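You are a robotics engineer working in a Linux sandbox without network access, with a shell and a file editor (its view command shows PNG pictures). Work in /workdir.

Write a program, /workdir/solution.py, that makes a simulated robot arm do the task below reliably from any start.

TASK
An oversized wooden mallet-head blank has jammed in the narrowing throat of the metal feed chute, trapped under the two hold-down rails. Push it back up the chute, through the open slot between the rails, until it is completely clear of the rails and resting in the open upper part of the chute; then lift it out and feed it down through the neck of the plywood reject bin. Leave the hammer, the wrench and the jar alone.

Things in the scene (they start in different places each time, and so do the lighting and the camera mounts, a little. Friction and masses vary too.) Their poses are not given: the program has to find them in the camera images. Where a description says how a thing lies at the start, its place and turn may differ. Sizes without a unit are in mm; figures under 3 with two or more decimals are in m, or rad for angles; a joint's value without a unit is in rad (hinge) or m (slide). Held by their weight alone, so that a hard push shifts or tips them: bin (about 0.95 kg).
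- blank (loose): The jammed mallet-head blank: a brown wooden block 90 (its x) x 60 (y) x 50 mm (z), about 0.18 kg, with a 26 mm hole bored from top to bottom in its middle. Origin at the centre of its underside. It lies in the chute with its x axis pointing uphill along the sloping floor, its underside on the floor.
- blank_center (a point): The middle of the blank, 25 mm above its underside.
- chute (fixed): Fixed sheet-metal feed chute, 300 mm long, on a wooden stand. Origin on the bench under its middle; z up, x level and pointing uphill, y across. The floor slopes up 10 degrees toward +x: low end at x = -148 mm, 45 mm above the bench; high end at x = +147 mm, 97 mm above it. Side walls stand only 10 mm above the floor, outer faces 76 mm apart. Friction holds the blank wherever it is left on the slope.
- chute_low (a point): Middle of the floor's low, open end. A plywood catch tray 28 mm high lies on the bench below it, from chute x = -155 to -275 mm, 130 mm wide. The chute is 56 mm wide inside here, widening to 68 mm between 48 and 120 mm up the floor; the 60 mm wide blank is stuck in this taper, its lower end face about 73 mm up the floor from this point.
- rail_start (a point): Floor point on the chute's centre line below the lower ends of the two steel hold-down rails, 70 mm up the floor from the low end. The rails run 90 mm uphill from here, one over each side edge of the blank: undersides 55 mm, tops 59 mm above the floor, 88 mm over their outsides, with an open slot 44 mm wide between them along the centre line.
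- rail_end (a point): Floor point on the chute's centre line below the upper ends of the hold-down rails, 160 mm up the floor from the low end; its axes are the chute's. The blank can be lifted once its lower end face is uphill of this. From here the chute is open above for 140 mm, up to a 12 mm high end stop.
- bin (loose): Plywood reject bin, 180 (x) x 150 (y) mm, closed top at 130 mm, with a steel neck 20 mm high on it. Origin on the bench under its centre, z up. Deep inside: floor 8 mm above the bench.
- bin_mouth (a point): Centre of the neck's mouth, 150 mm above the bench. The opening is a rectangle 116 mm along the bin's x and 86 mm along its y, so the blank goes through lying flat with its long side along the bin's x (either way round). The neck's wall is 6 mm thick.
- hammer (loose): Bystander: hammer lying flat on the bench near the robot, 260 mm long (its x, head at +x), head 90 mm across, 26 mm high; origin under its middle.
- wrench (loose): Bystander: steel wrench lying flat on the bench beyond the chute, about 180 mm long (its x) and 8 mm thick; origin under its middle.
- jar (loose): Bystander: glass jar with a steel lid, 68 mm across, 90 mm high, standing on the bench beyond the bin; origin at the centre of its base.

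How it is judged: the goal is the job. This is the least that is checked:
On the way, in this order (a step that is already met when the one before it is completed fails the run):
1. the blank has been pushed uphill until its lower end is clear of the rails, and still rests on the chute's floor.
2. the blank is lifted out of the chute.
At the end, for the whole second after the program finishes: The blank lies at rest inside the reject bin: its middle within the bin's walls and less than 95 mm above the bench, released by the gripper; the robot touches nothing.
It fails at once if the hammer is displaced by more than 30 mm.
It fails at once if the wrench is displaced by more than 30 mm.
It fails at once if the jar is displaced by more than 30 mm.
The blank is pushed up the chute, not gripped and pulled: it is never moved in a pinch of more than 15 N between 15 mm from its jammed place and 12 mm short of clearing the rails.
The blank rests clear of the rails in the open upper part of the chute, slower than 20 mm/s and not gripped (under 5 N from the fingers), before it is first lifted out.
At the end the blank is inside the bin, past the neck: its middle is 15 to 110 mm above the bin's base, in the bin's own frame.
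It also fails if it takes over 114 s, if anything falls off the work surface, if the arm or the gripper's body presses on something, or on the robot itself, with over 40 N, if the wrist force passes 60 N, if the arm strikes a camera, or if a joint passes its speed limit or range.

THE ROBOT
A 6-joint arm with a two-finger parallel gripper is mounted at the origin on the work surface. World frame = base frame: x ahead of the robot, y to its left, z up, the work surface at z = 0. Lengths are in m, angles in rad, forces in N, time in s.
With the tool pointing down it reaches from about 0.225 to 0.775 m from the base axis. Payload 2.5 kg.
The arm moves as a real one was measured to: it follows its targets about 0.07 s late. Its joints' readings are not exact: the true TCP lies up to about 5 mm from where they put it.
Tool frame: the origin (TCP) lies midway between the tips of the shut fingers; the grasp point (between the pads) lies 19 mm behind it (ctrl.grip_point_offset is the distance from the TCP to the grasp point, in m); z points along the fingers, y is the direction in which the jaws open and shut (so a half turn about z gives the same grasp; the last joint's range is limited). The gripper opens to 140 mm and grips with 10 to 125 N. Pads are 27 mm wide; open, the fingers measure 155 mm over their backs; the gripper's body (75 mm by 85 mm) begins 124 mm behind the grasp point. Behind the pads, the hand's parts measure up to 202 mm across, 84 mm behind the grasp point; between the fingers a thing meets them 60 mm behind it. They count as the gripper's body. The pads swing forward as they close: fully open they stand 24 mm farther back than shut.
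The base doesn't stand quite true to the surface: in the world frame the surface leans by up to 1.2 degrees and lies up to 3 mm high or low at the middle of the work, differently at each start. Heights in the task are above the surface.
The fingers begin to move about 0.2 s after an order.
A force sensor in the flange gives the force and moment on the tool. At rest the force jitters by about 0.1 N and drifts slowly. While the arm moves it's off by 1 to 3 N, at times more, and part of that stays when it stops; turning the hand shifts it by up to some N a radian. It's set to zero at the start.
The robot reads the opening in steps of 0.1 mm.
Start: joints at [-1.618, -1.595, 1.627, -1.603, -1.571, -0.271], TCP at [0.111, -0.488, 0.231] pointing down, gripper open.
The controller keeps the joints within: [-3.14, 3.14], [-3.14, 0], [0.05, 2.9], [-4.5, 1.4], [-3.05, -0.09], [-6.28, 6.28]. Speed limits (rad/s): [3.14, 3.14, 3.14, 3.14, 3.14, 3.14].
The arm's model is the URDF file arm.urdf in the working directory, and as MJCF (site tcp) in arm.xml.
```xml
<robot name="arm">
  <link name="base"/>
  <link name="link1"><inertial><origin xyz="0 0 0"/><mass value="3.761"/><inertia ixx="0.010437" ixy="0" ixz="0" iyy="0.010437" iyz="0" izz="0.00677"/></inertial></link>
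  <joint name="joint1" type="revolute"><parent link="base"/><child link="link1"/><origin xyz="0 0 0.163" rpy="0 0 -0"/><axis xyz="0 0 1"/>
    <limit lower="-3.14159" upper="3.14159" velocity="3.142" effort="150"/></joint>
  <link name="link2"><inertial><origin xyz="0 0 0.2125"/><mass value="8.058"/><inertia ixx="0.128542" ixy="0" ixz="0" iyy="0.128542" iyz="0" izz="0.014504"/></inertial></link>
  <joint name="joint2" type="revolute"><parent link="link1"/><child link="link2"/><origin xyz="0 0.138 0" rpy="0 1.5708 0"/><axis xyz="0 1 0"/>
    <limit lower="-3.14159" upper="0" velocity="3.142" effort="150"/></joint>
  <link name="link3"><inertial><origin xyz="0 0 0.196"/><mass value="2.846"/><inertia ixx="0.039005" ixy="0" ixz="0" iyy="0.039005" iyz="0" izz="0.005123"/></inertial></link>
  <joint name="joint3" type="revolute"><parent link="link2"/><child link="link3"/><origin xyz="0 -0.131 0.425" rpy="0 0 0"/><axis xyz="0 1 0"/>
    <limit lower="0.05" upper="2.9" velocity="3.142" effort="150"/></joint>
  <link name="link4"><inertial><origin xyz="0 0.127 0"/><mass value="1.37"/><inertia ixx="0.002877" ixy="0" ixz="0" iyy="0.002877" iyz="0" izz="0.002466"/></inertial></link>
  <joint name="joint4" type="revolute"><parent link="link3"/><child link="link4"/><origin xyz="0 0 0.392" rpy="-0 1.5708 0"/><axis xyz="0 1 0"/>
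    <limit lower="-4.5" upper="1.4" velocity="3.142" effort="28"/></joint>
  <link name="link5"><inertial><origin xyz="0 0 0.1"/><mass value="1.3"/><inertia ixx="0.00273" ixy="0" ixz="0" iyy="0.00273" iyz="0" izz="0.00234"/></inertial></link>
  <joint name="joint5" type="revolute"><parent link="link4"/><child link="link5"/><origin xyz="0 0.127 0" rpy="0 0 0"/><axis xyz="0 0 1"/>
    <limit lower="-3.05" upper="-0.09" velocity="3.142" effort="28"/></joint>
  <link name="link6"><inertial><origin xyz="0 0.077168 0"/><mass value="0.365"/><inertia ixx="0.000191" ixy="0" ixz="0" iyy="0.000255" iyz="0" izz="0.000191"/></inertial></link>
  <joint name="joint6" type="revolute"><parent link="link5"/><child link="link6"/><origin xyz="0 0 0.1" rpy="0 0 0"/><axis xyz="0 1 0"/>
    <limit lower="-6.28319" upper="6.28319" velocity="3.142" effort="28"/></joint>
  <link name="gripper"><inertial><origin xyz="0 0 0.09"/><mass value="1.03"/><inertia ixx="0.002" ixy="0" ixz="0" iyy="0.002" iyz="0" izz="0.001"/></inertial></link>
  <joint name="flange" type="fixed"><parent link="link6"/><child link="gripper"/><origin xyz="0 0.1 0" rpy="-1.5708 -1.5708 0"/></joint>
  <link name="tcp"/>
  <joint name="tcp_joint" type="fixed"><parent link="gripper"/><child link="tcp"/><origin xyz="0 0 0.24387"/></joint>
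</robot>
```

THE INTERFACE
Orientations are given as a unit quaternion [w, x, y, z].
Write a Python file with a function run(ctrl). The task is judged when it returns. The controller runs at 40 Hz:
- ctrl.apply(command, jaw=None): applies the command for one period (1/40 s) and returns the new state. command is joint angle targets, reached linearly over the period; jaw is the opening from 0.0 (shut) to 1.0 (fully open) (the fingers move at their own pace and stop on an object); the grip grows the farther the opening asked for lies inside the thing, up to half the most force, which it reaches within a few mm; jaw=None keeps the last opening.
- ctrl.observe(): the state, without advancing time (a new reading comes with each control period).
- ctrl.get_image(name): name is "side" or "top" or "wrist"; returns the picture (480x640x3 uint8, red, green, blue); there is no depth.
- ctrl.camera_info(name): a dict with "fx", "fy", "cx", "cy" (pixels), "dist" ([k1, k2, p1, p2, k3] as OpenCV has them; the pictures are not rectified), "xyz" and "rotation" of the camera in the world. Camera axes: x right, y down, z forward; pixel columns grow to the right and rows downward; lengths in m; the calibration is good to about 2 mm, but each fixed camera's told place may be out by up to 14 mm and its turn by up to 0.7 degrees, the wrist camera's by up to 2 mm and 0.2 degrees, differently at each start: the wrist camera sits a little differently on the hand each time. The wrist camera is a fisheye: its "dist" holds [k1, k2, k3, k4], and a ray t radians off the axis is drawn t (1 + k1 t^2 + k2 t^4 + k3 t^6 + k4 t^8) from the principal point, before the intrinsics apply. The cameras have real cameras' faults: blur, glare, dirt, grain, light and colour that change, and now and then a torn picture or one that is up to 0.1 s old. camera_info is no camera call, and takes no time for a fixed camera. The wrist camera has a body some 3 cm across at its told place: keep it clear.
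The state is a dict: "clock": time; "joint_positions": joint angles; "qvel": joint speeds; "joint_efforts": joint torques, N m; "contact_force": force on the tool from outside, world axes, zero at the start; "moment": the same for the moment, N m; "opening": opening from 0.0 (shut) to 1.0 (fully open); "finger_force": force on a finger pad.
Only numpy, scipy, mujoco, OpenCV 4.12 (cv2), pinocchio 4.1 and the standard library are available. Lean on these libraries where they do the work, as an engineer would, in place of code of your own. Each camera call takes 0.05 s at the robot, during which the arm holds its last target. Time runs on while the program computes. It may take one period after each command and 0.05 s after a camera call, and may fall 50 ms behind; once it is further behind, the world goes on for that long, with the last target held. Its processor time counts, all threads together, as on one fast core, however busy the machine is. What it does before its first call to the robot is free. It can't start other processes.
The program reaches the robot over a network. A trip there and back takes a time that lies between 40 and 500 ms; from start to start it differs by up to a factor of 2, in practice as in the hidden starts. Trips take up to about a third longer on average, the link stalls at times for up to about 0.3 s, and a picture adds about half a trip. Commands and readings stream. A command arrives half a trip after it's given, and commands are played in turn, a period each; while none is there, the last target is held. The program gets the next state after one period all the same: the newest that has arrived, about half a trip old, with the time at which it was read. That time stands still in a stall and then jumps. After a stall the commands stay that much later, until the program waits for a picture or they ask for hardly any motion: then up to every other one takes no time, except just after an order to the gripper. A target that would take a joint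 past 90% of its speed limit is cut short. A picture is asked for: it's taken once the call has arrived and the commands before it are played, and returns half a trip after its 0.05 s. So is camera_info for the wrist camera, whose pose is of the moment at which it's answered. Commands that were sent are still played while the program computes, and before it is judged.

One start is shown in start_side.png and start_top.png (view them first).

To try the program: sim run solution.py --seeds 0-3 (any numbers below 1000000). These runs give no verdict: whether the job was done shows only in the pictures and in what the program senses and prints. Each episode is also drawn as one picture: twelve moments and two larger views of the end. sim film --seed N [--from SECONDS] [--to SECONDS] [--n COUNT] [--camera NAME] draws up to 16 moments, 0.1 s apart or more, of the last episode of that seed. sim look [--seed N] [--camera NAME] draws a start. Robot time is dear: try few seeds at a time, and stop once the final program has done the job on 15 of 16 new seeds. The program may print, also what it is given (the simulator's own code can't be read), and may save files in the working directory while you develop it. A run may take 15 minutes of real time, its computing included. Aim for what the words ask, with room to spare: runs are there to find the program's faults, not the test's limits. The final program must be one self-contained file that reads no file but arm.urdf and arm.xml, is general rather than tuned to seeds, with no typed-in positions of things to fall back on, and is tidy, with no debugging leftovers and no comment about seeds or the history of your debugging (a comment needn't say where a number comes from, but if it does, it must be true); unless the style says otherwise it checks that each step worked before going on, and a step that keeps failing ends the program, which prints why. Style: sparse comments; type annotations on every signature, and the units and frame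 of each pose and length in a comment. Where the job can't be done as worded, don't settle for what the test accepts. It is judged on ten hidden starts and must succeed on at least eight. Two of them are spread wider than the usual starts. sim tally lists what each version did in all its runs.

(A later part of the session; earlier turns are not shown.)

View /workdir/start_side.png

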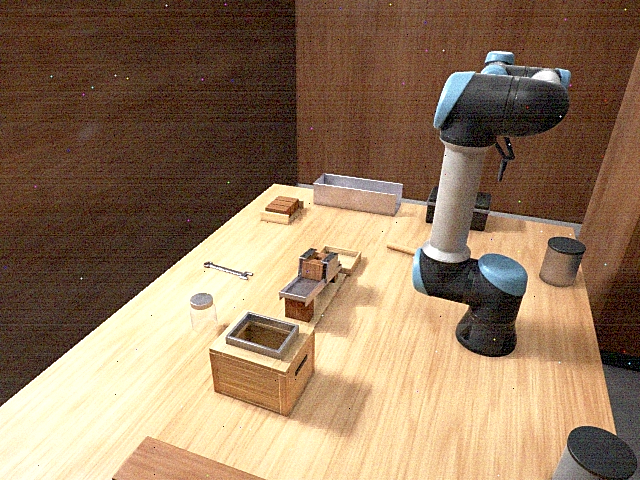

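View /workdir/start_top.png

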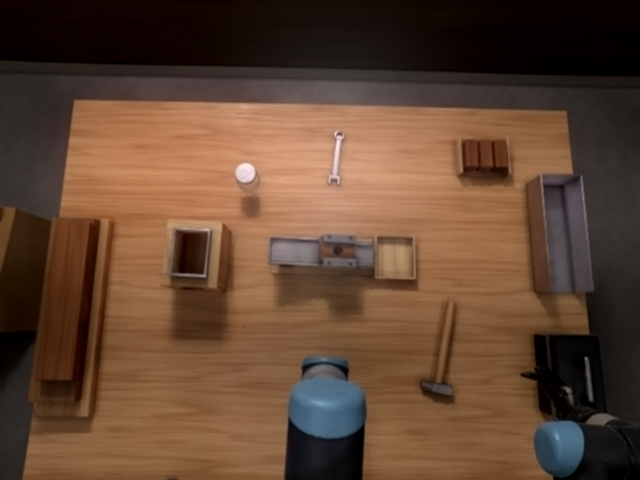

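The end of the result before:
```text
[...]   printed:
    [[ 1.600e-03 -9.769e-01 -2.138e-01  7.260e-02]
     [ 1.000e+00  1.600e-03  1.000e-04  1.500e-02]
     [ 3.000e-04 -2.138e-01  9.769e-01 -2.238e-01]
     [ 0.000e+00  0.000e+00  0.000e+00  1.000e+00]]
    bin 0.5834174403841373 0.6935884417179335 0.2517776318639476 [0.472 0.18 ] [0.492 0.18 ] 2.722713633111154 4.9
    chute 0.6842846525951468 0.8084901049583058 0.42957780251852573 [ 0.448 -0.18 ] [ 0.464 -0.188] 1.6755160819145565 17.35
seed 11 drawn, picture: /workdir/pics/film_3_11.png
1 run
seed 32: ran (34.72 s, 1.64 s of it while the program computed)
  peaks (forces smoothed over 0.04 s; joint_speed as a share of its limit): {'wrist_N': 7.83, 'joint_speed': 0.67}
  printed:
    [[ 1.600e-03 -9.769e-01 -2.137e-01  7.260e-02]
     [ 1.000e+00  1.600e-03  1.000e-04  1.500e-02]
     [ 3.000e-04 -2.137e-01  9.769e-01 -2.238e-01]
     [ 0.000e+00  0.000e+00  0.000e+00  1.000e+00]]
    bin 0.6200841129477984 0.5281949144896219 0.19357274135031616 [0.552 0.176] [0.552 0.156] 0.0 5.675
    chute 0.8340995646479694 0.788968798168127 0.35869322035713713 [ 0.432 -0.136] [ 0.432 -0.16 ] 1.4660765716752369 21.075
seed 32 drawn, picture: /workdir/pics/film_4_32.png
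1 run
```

```bash
cd /workdir; python -c "
import cv2,numpy as np,pickle,glob
rows=[];r2=[]
for f in sorted(glob.glob('data/c*.pkl')):
  d=pickle.load(open(f,'rb'))
  rows.append(np.hstack([d[k]['raw'][0][60:440,160:480,::-1] for k in('binS','binA','binB','chuteS','chuteA','chuteB')]))
  r=[]
  for k in ('binA','binB','chuteA','chuteB'):
    L=np.log(d[k]['image'][60:440,160:480]+12);r.append(np.clip((L[...,2]-(L[...,0]+L[...,1])/2)*250+200,0,255))
  r2.append(np.hstack(r))
cv2.imwrite('m.png',np.vstack(rows));cv2.imwrite('m2.png',cv2.resize(np.vstack(r2),None,fx=1.4,fy=1.4))
"
```

View /workdir/m.png

View /workdir/m2.png

```text
[ WARN:0@0.136] global loadsave.cpp:1063 imwrite_ Unsupported depth image for selected encoder is fallbacked to CV_8U.
```

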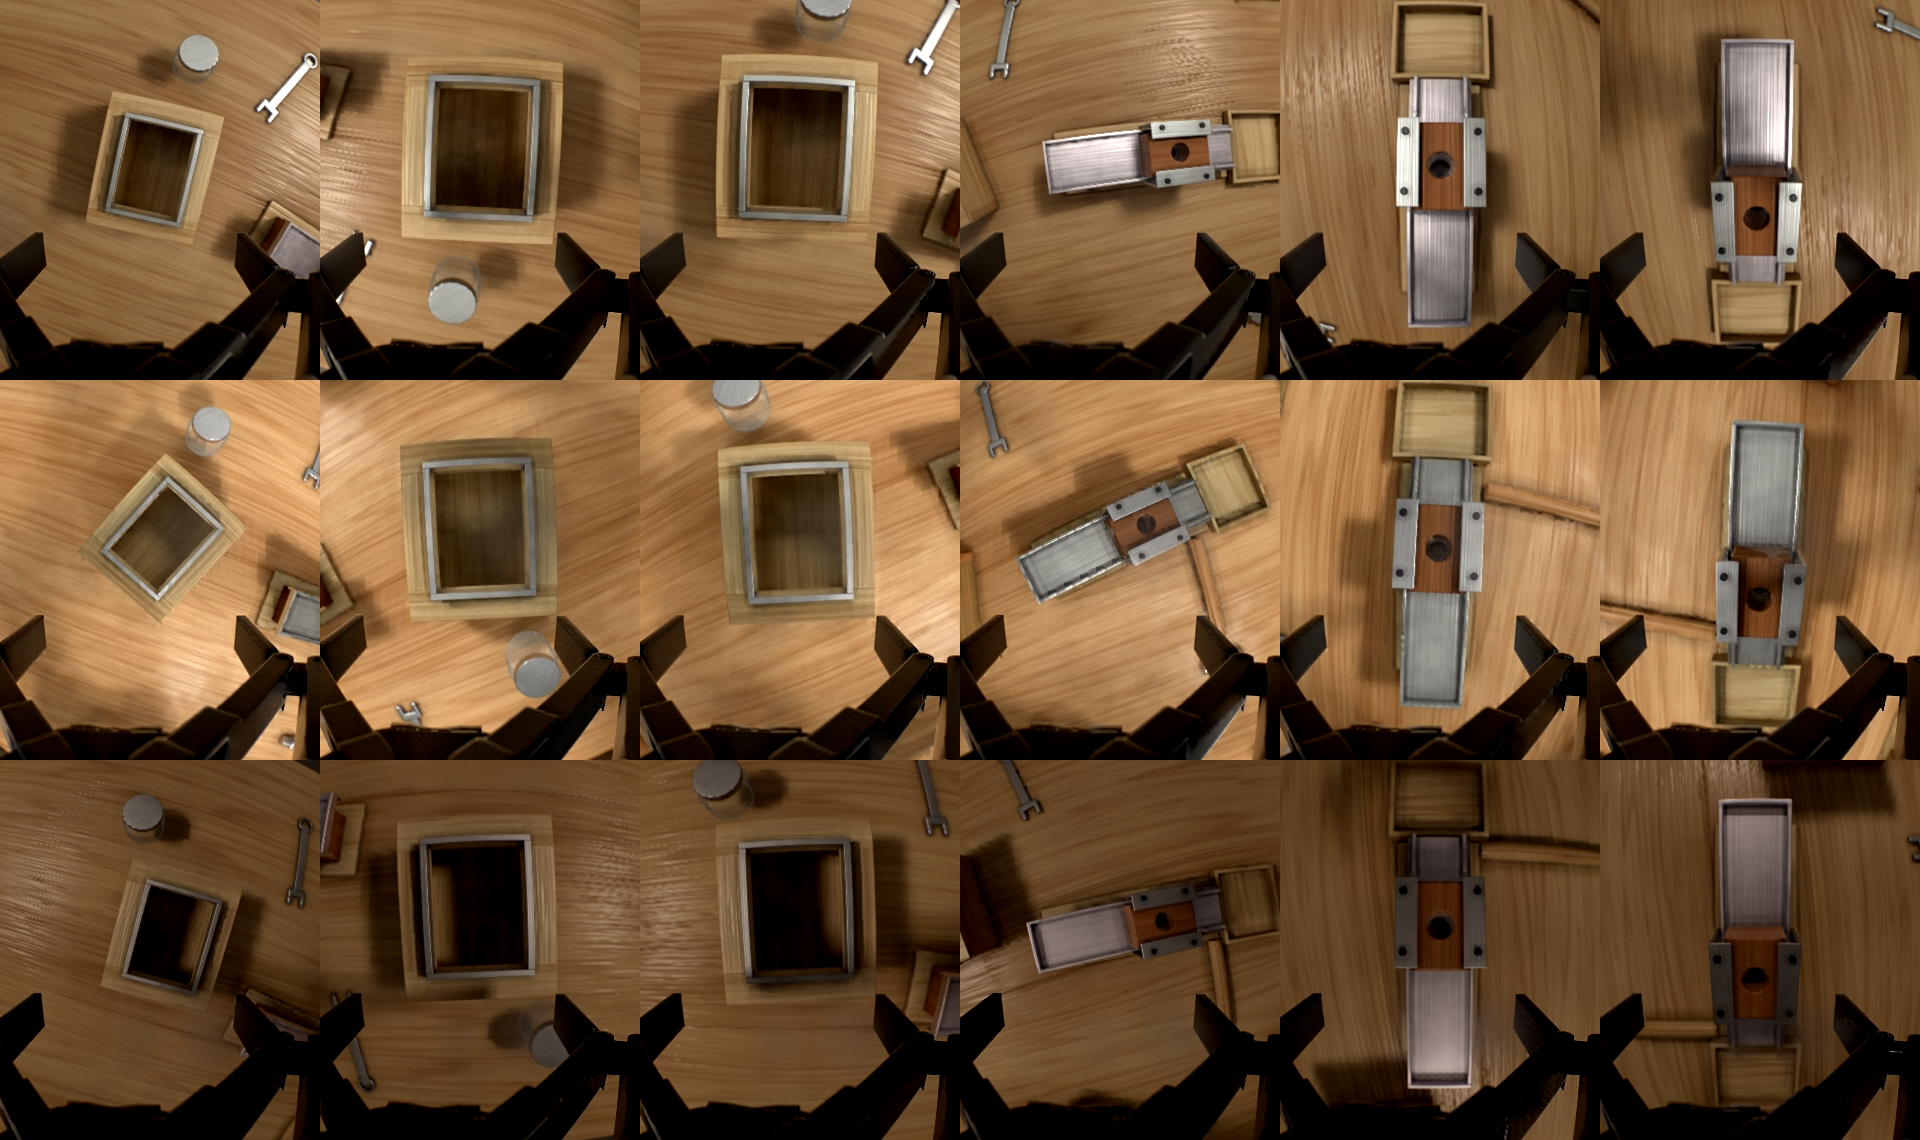

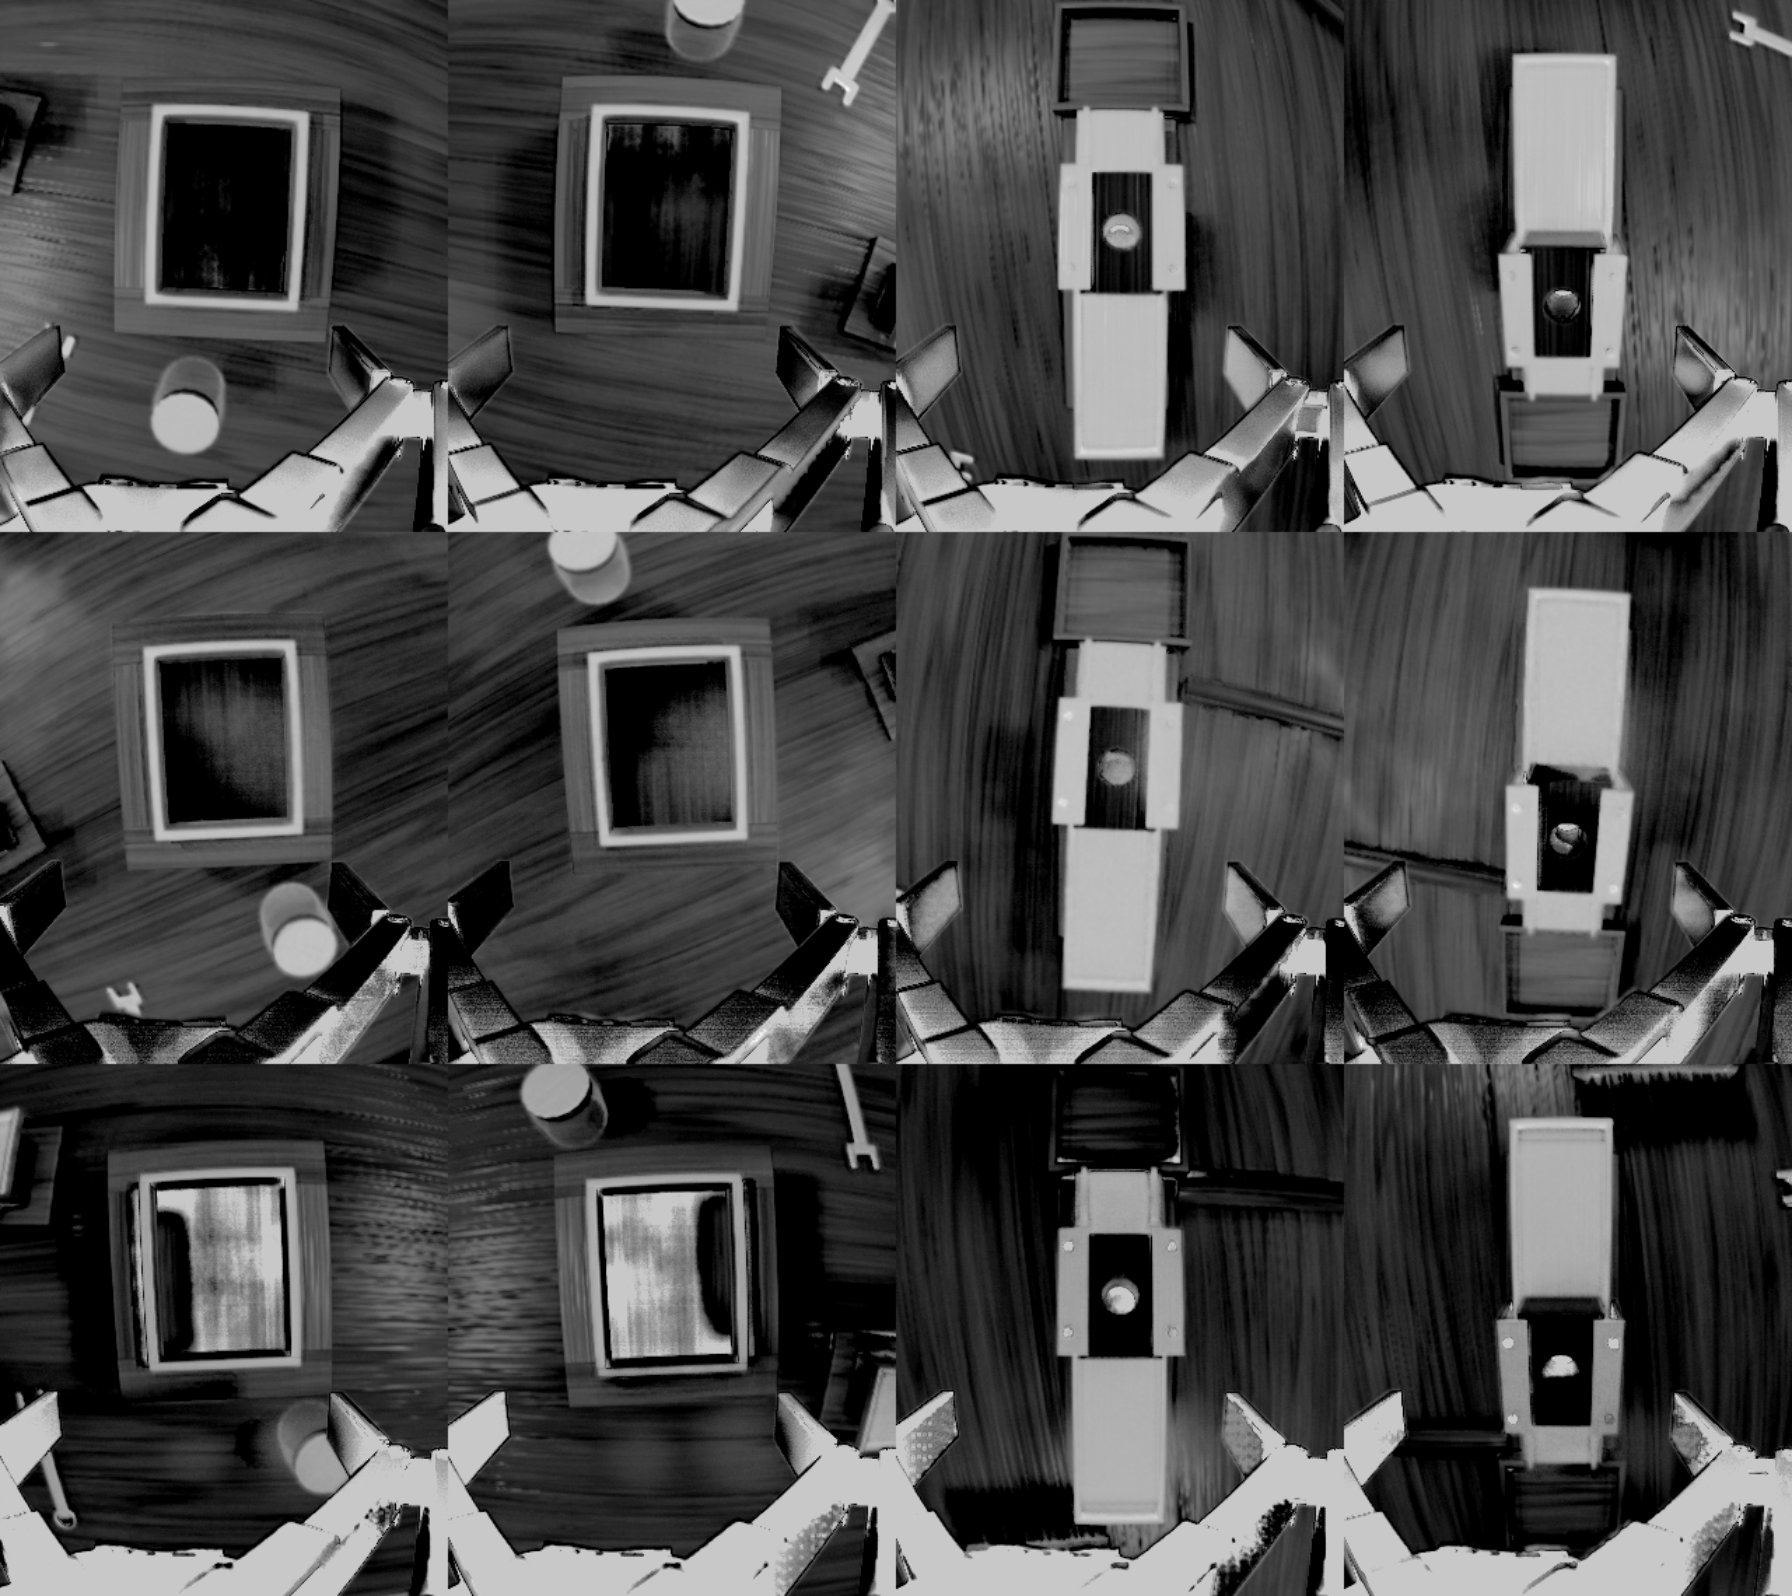

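```bash
cd /workdir; cat > p2.py <<'EOF'

@dataclass
class Edge:
    """Points along a straight border between steel and wood; m, in the thing's frame."""
    points: Array
    along: Array  # unit vector along the border
    to_wood: Array  # unit vector across it


def edge(start: Any, end: Any, to_wood: Any) -> Edge:
    """Edge between two points (m, in the thing's frame), sampled every 6 mm."""
    span = np.subtract(end, start)
    length = np.linalg.norm(span)
    return Edge(np.linspace(start, end, round(length / 0.006) + 1), span / length, np.array(to_wood, float))


def chute_edges() -> list[Edge]:
    """Outline of the rails, the side walls and both ends; m, floor frame."""
    edges = [edge((0, -0.02, 0), (0, 0.02, 0), (-1, 0, 0)),
             edge((0.304, -0.03, 0.012), (0.304, 0.03, 0.012), (1, 0, 0))]
    for side in (-1, 1):
        edges += [edge((0.078, side * 0.044, 0.059), (0.152, side * 0.044, 0.059), (0, side, 0)),
                  edge((0.080, side * 0.022, 0.055), (0.152, side * 0.022, 0.055), (0, -side, 0)),
                  edge((0.190, side * 0.038, 0.010), (0.294, side * 0.038, 0.010), (0, side, 0))]
    return edges


def neck_edges() -> list[Edge]:
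    """Both borders of the neck's top face; m, bin frame."""
    edges = []
    for side in (-1, 1):
        for wall, out in ((0.0, -side), (0.006, side)):
            x, y = side * (0.058 + wall), side * (0.043 + wall)
            edges += [edge((x, -0.036, 0.15), (x, 0.036, 0.15), (out, 0, 0)),
                      edge((-0.051, y, 0.15), (0.051, y, 0.15), (0, out, 0))]
    return edges


@dataclass
class Fit:
    frame: Array  # pose in the world, m
    shift: Array  # error of the wrist camera's told place; m, camera frame
    support: float  # share of the edge points that agree, in the worst view


def fit_edges(views: list[View], edges: list[Edge], guess: Array) -> Fit:
    """Refine a pose (world, m) so that the thing's edges fall on those in the wrist views.

    Views taken a half turn apart also reveal where the camera really sits on the hand.
    """
    points = np.vstack([e.points for e in edges])
    along = np.vstack([np.tile(e.along, (len(e.points), 1)) for e in edges])
    to_wood = np.vstack([np.tile(e.to_wood, (len(e.points), 1)) for e in edges])
    middle = points.mean(0)
    steel = [cv2.GaussianBlur(colour_maps(view.image)[STEEL], (0, 0), 0.7) for view in views]
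    # Unknowns: translation, rotation, camera shift, and how much the steel looks swollen.
    prior = np.array([0.05, 0.05, 0.008, 0.012, 0.012, 0.2, 0.002, 0.002, 0.002, 0.0005])
    step = 0.00025

    def frame(x: Array) -> Array:
        return guess @ pose(middle + x[:3], x[3:6]) @ pose(-middle)

    def pixels(x: Array, view: View, local: Array) -> Array:
        return view.project(transform(frame(x), local), x[6:9])

    def measure(x: Array, view: View, image: Array, reach: float) -> tuple[Array, Array, Array]:
        offsets = np.arange(-reach, reach + step / 2, step)
        lines = points[:, None] + (offsets + x[9])[:, None] * to_wood[:, None]
        profile = np.mean([sample(image, pixels(x, view, lines + d * along[:, None]))
                           for d in (-0.002, 0, 0.002)], 0)
        drop = profile[:, :-8] - profile[:, 8:]
        peak = (drop * (1 - 0.5 * (offsets[4:-4] / reach) ** 2)).argmax(1)
        near = np.abs(np.arange(drop.shape[1]) - peak[:, None]) <= 5
        strength = np.take_along_axis(drop, peak[:, None], 1)
        weight = np.maximum(drop - 0.6 * strength, 0) * near + 1e-9
        offset = (weight * offsets[4:-4]).sum(1) / weight.sum(1)
        found = pixels(x, view, points + (offset + x[9])[:, None] * to_wood)
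        tangent = pixels(x, view, points + 0.001 * along) - pixels(x, view, points)
        normal = tangent[:, ::-1] * (1, -1) / np.linalg.norm(tangent, axis=1, keepdims=True)
        return found, normal, strength[:, 0] > 0.05

    def misses(x: Array, seen: list[tuple[Array, Array, Array]]) -> list[Array]:
        return [((pixels(x, view, points + x[9] * to_wood) - found) * normal).sum(1) * valid
                for view, (found, normal, valid) in zip(views, seen)]

    x = np.zeros(10)
    for reach, tolerance in ((0.014, 3.0), (0.008, 1.5), (0.004, 0.7), (0.004, 0.5)):
        seen = [measure(x, view, image, reach) for view, image in zip(views, steel)]
        x = least_squares(lambda x: np.r_[np.concatenate(misses(x, seen)) / tolerance, x / prior], x,
                          loss="cauchy", x_scale=prior, max_nfev=15).x
    support = min(np.mean((np.abs(miss) < 1.2) & valid) for miss, (_, _, valid) in zip(misses(x, seen), seen))
    global DBG; DBG=(x,seen,misses(x,seen))
    return Fit(frame(x), x[6:9], float(support))


def find_blank(view: View, chute: Fit) -> float | None:
    """How far up the floor (m) the blank's lower end lies, or None if it is not seen in the chute."""
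    xs = np.arange(0.03, 0.32, 0.001)
    ys = np.array([-0.018, -0.016, -0.014, 0.014, 0.016, 0.018])
    strip = np.stack(np.broadcast_arrays(xs[:, None], ys[None, :], 0.05), -1)
    steel = colour_maps(sample(view.image, view.project(transform(chute.frame, strip), chute.shift)))[STEEL]
    look = np.r_[np.ones(12), np.zeros(90), np.ones(12)].astype(np.float32)
    match = cv2.matchTemplate(steel.mean(1), look, cv2.TM_CCOEFF_NORMED).ravel()
    global DBG; DBG=match.max()
    return float(xs[match.argmax() + 12]) if match.max() > 0.6 else None

EOF
cat > t2.py <<'EOF'
exec(open('p1.py').read()+open('p2.py').read())
import pickle,glob,time
np.set_printoptions(precision=2,suppress=True,linewidth=200)
cv2.setNumThreads(1)
V=lambda d:View(d['image'],d['matrix'],d['dist'],d['camera'])
rows=[]
for f in sorted(glob.glob('data/c*.pkl')):
    d=pickle.load(open(f,'rb'));row=[]
    for n,E,G in(('bin',neck_edges(),d['bin']),('chute',chute_edges(),d['chute']@FLOOR)):
        vs=[V(d[n+'A']),V(d[n+'B'])];t=time.time()
        F=fit_edges(vs,E,G);x,seen,mis=DBG
        print(n,'sup',round(F.support,2),'t',x[:3]*1e3,'r',np.degrees(x[3:6]),'shift',x[6:9]*1e3,'bias',(x[9:]*1e3),'up',np.degrees((F.frame@(np.eye(4) if n=='bin' else np.linalg.inv(FLOOR)))[:2,2]),round(time.time()-t,2))
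        idx=np.cumsum([len(e.points) for e in E])[:-1]
        for m in mis:print('    ',np.array([np.median(a) for a in np.split(m,idx)]))
        if n=='chute':print('blank',[(find_blank(v,F),DBG) for v in vs])
        for v in vs:
            im=cv2.resize(np.clip(v.image[60:420,230:410,::-1]*1.3,0,255).astype(np.uint8),None,fx=2.5,fy=2.5,interpolation=cv2.INTER_CUBIC)
            for e in E:
                for p in (v.project(transform(F.frame,e.points),F.shift)-(230,60)+.5)*2.5-.5: cv2.circle(im,tuple(p.round().astype(int).tolist()),1,(0,255,0),-1)
            row.append(im)
    rows.append(np.hstack(row))
cv2.imwrite('m.png',np.vstack(rows[1:]))
EOF
python t2.py
```

View /workdir/m.png

```text
bin sup 0.89 t [ -0.22   2.7  -10.88] r [ 0.53 -0.55 -2.52] shift [-1.01  1.91 -0.03] bias [2.71] up [-0.45 -0.62] 0.08
     [ 2.04  0.15 -0.47 -0.34 -0.03  0.05  0.18  0.12]
     [ 1.36  0.03 -0.34 -0.19 -0.17 -0.13  0.34  0.25]
chute sup 0.97 t [-2.35  2.3  -5.24] r [-0.44 -0.91 -0.17] shift [-1.33  1.81 -0.01] bias [0.64] up [-0.5  -0.86] 0.06
     [-0.14  0.11  0.05 -0.26  0.03  0.05  0.06 -0.08]
     [-0.06  0.06 -0.3  -0.35  0.03  0.44 -0.06  0.06]
blank [(0.07400000000000004, np.float32(0.98074484)), (0.07400000000000004, np.float32(0.95654976))]
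bin sup 0.7 t [  2.75  -1.14 -20.71] r [-0.09  0.01  2.88] shift [-1.4  -0.41 -0.26] bias [2.6] up [-0.04 -0.08] 0.07
     [ 0.24  0.21 -1.63 -0.05 -2.12 -0.13  0.11 -0.  ]
     [ 0.35 -0.   -1.53 -0.13 -1.96 -2.89 -0.    0.2 ]
chute sup 1.0 t [-2.68 -3.19 -5.67] r [-0.63 -0.1  -2.64] shift [-1.49 -0.27 -0.3 ] bias [0.5] up [-0.16 -0.11] 0.05
     [-0.05  0.02 -0.02 -0.19 -0.13  0.07  0.21 -0.03]
     [-0.07  0.05 -0.02  0.01  0.11  0.08 -0.34 -0.06]
blank [(0.07400000000000004, np.float32(0.9431483)), (0.07500000000000004, np.float32(0.84659725))]
bin sup 0.94 t [-1.98  0.32 -2.15] r [ 0.37 -0.38  2.62] shift [-0.05  1.31  0.07] bias [0.29] up [-0.37 -0.38] 0.06
     [ 0.02  0.1  -0.05 -0.28  0.11  0.29 -0.07 -0.27]
     [-0.53  0.02  0.29 -0.05  0.06  0.31  0.01 -0.25]
chute sup 0.92 t [-3.15  2.55  2.14] r [-0.25 -0.6   0.11] shift [-0.01  2.06  0.35] bias [-0.3] up [-0.32 -0.57] 0.06
     [-0.76  0.01 -0.53 -0.66  0.11  0.26  0.2   0.03]
     [-0.32  0.1  -0.87  0.14  0.05  1.06 -0.2  -0.15]
blank [(0.07500000000000004, np.float32(0.9608775)), (0.07500000000000004, np.float32(0.9194448))]
```

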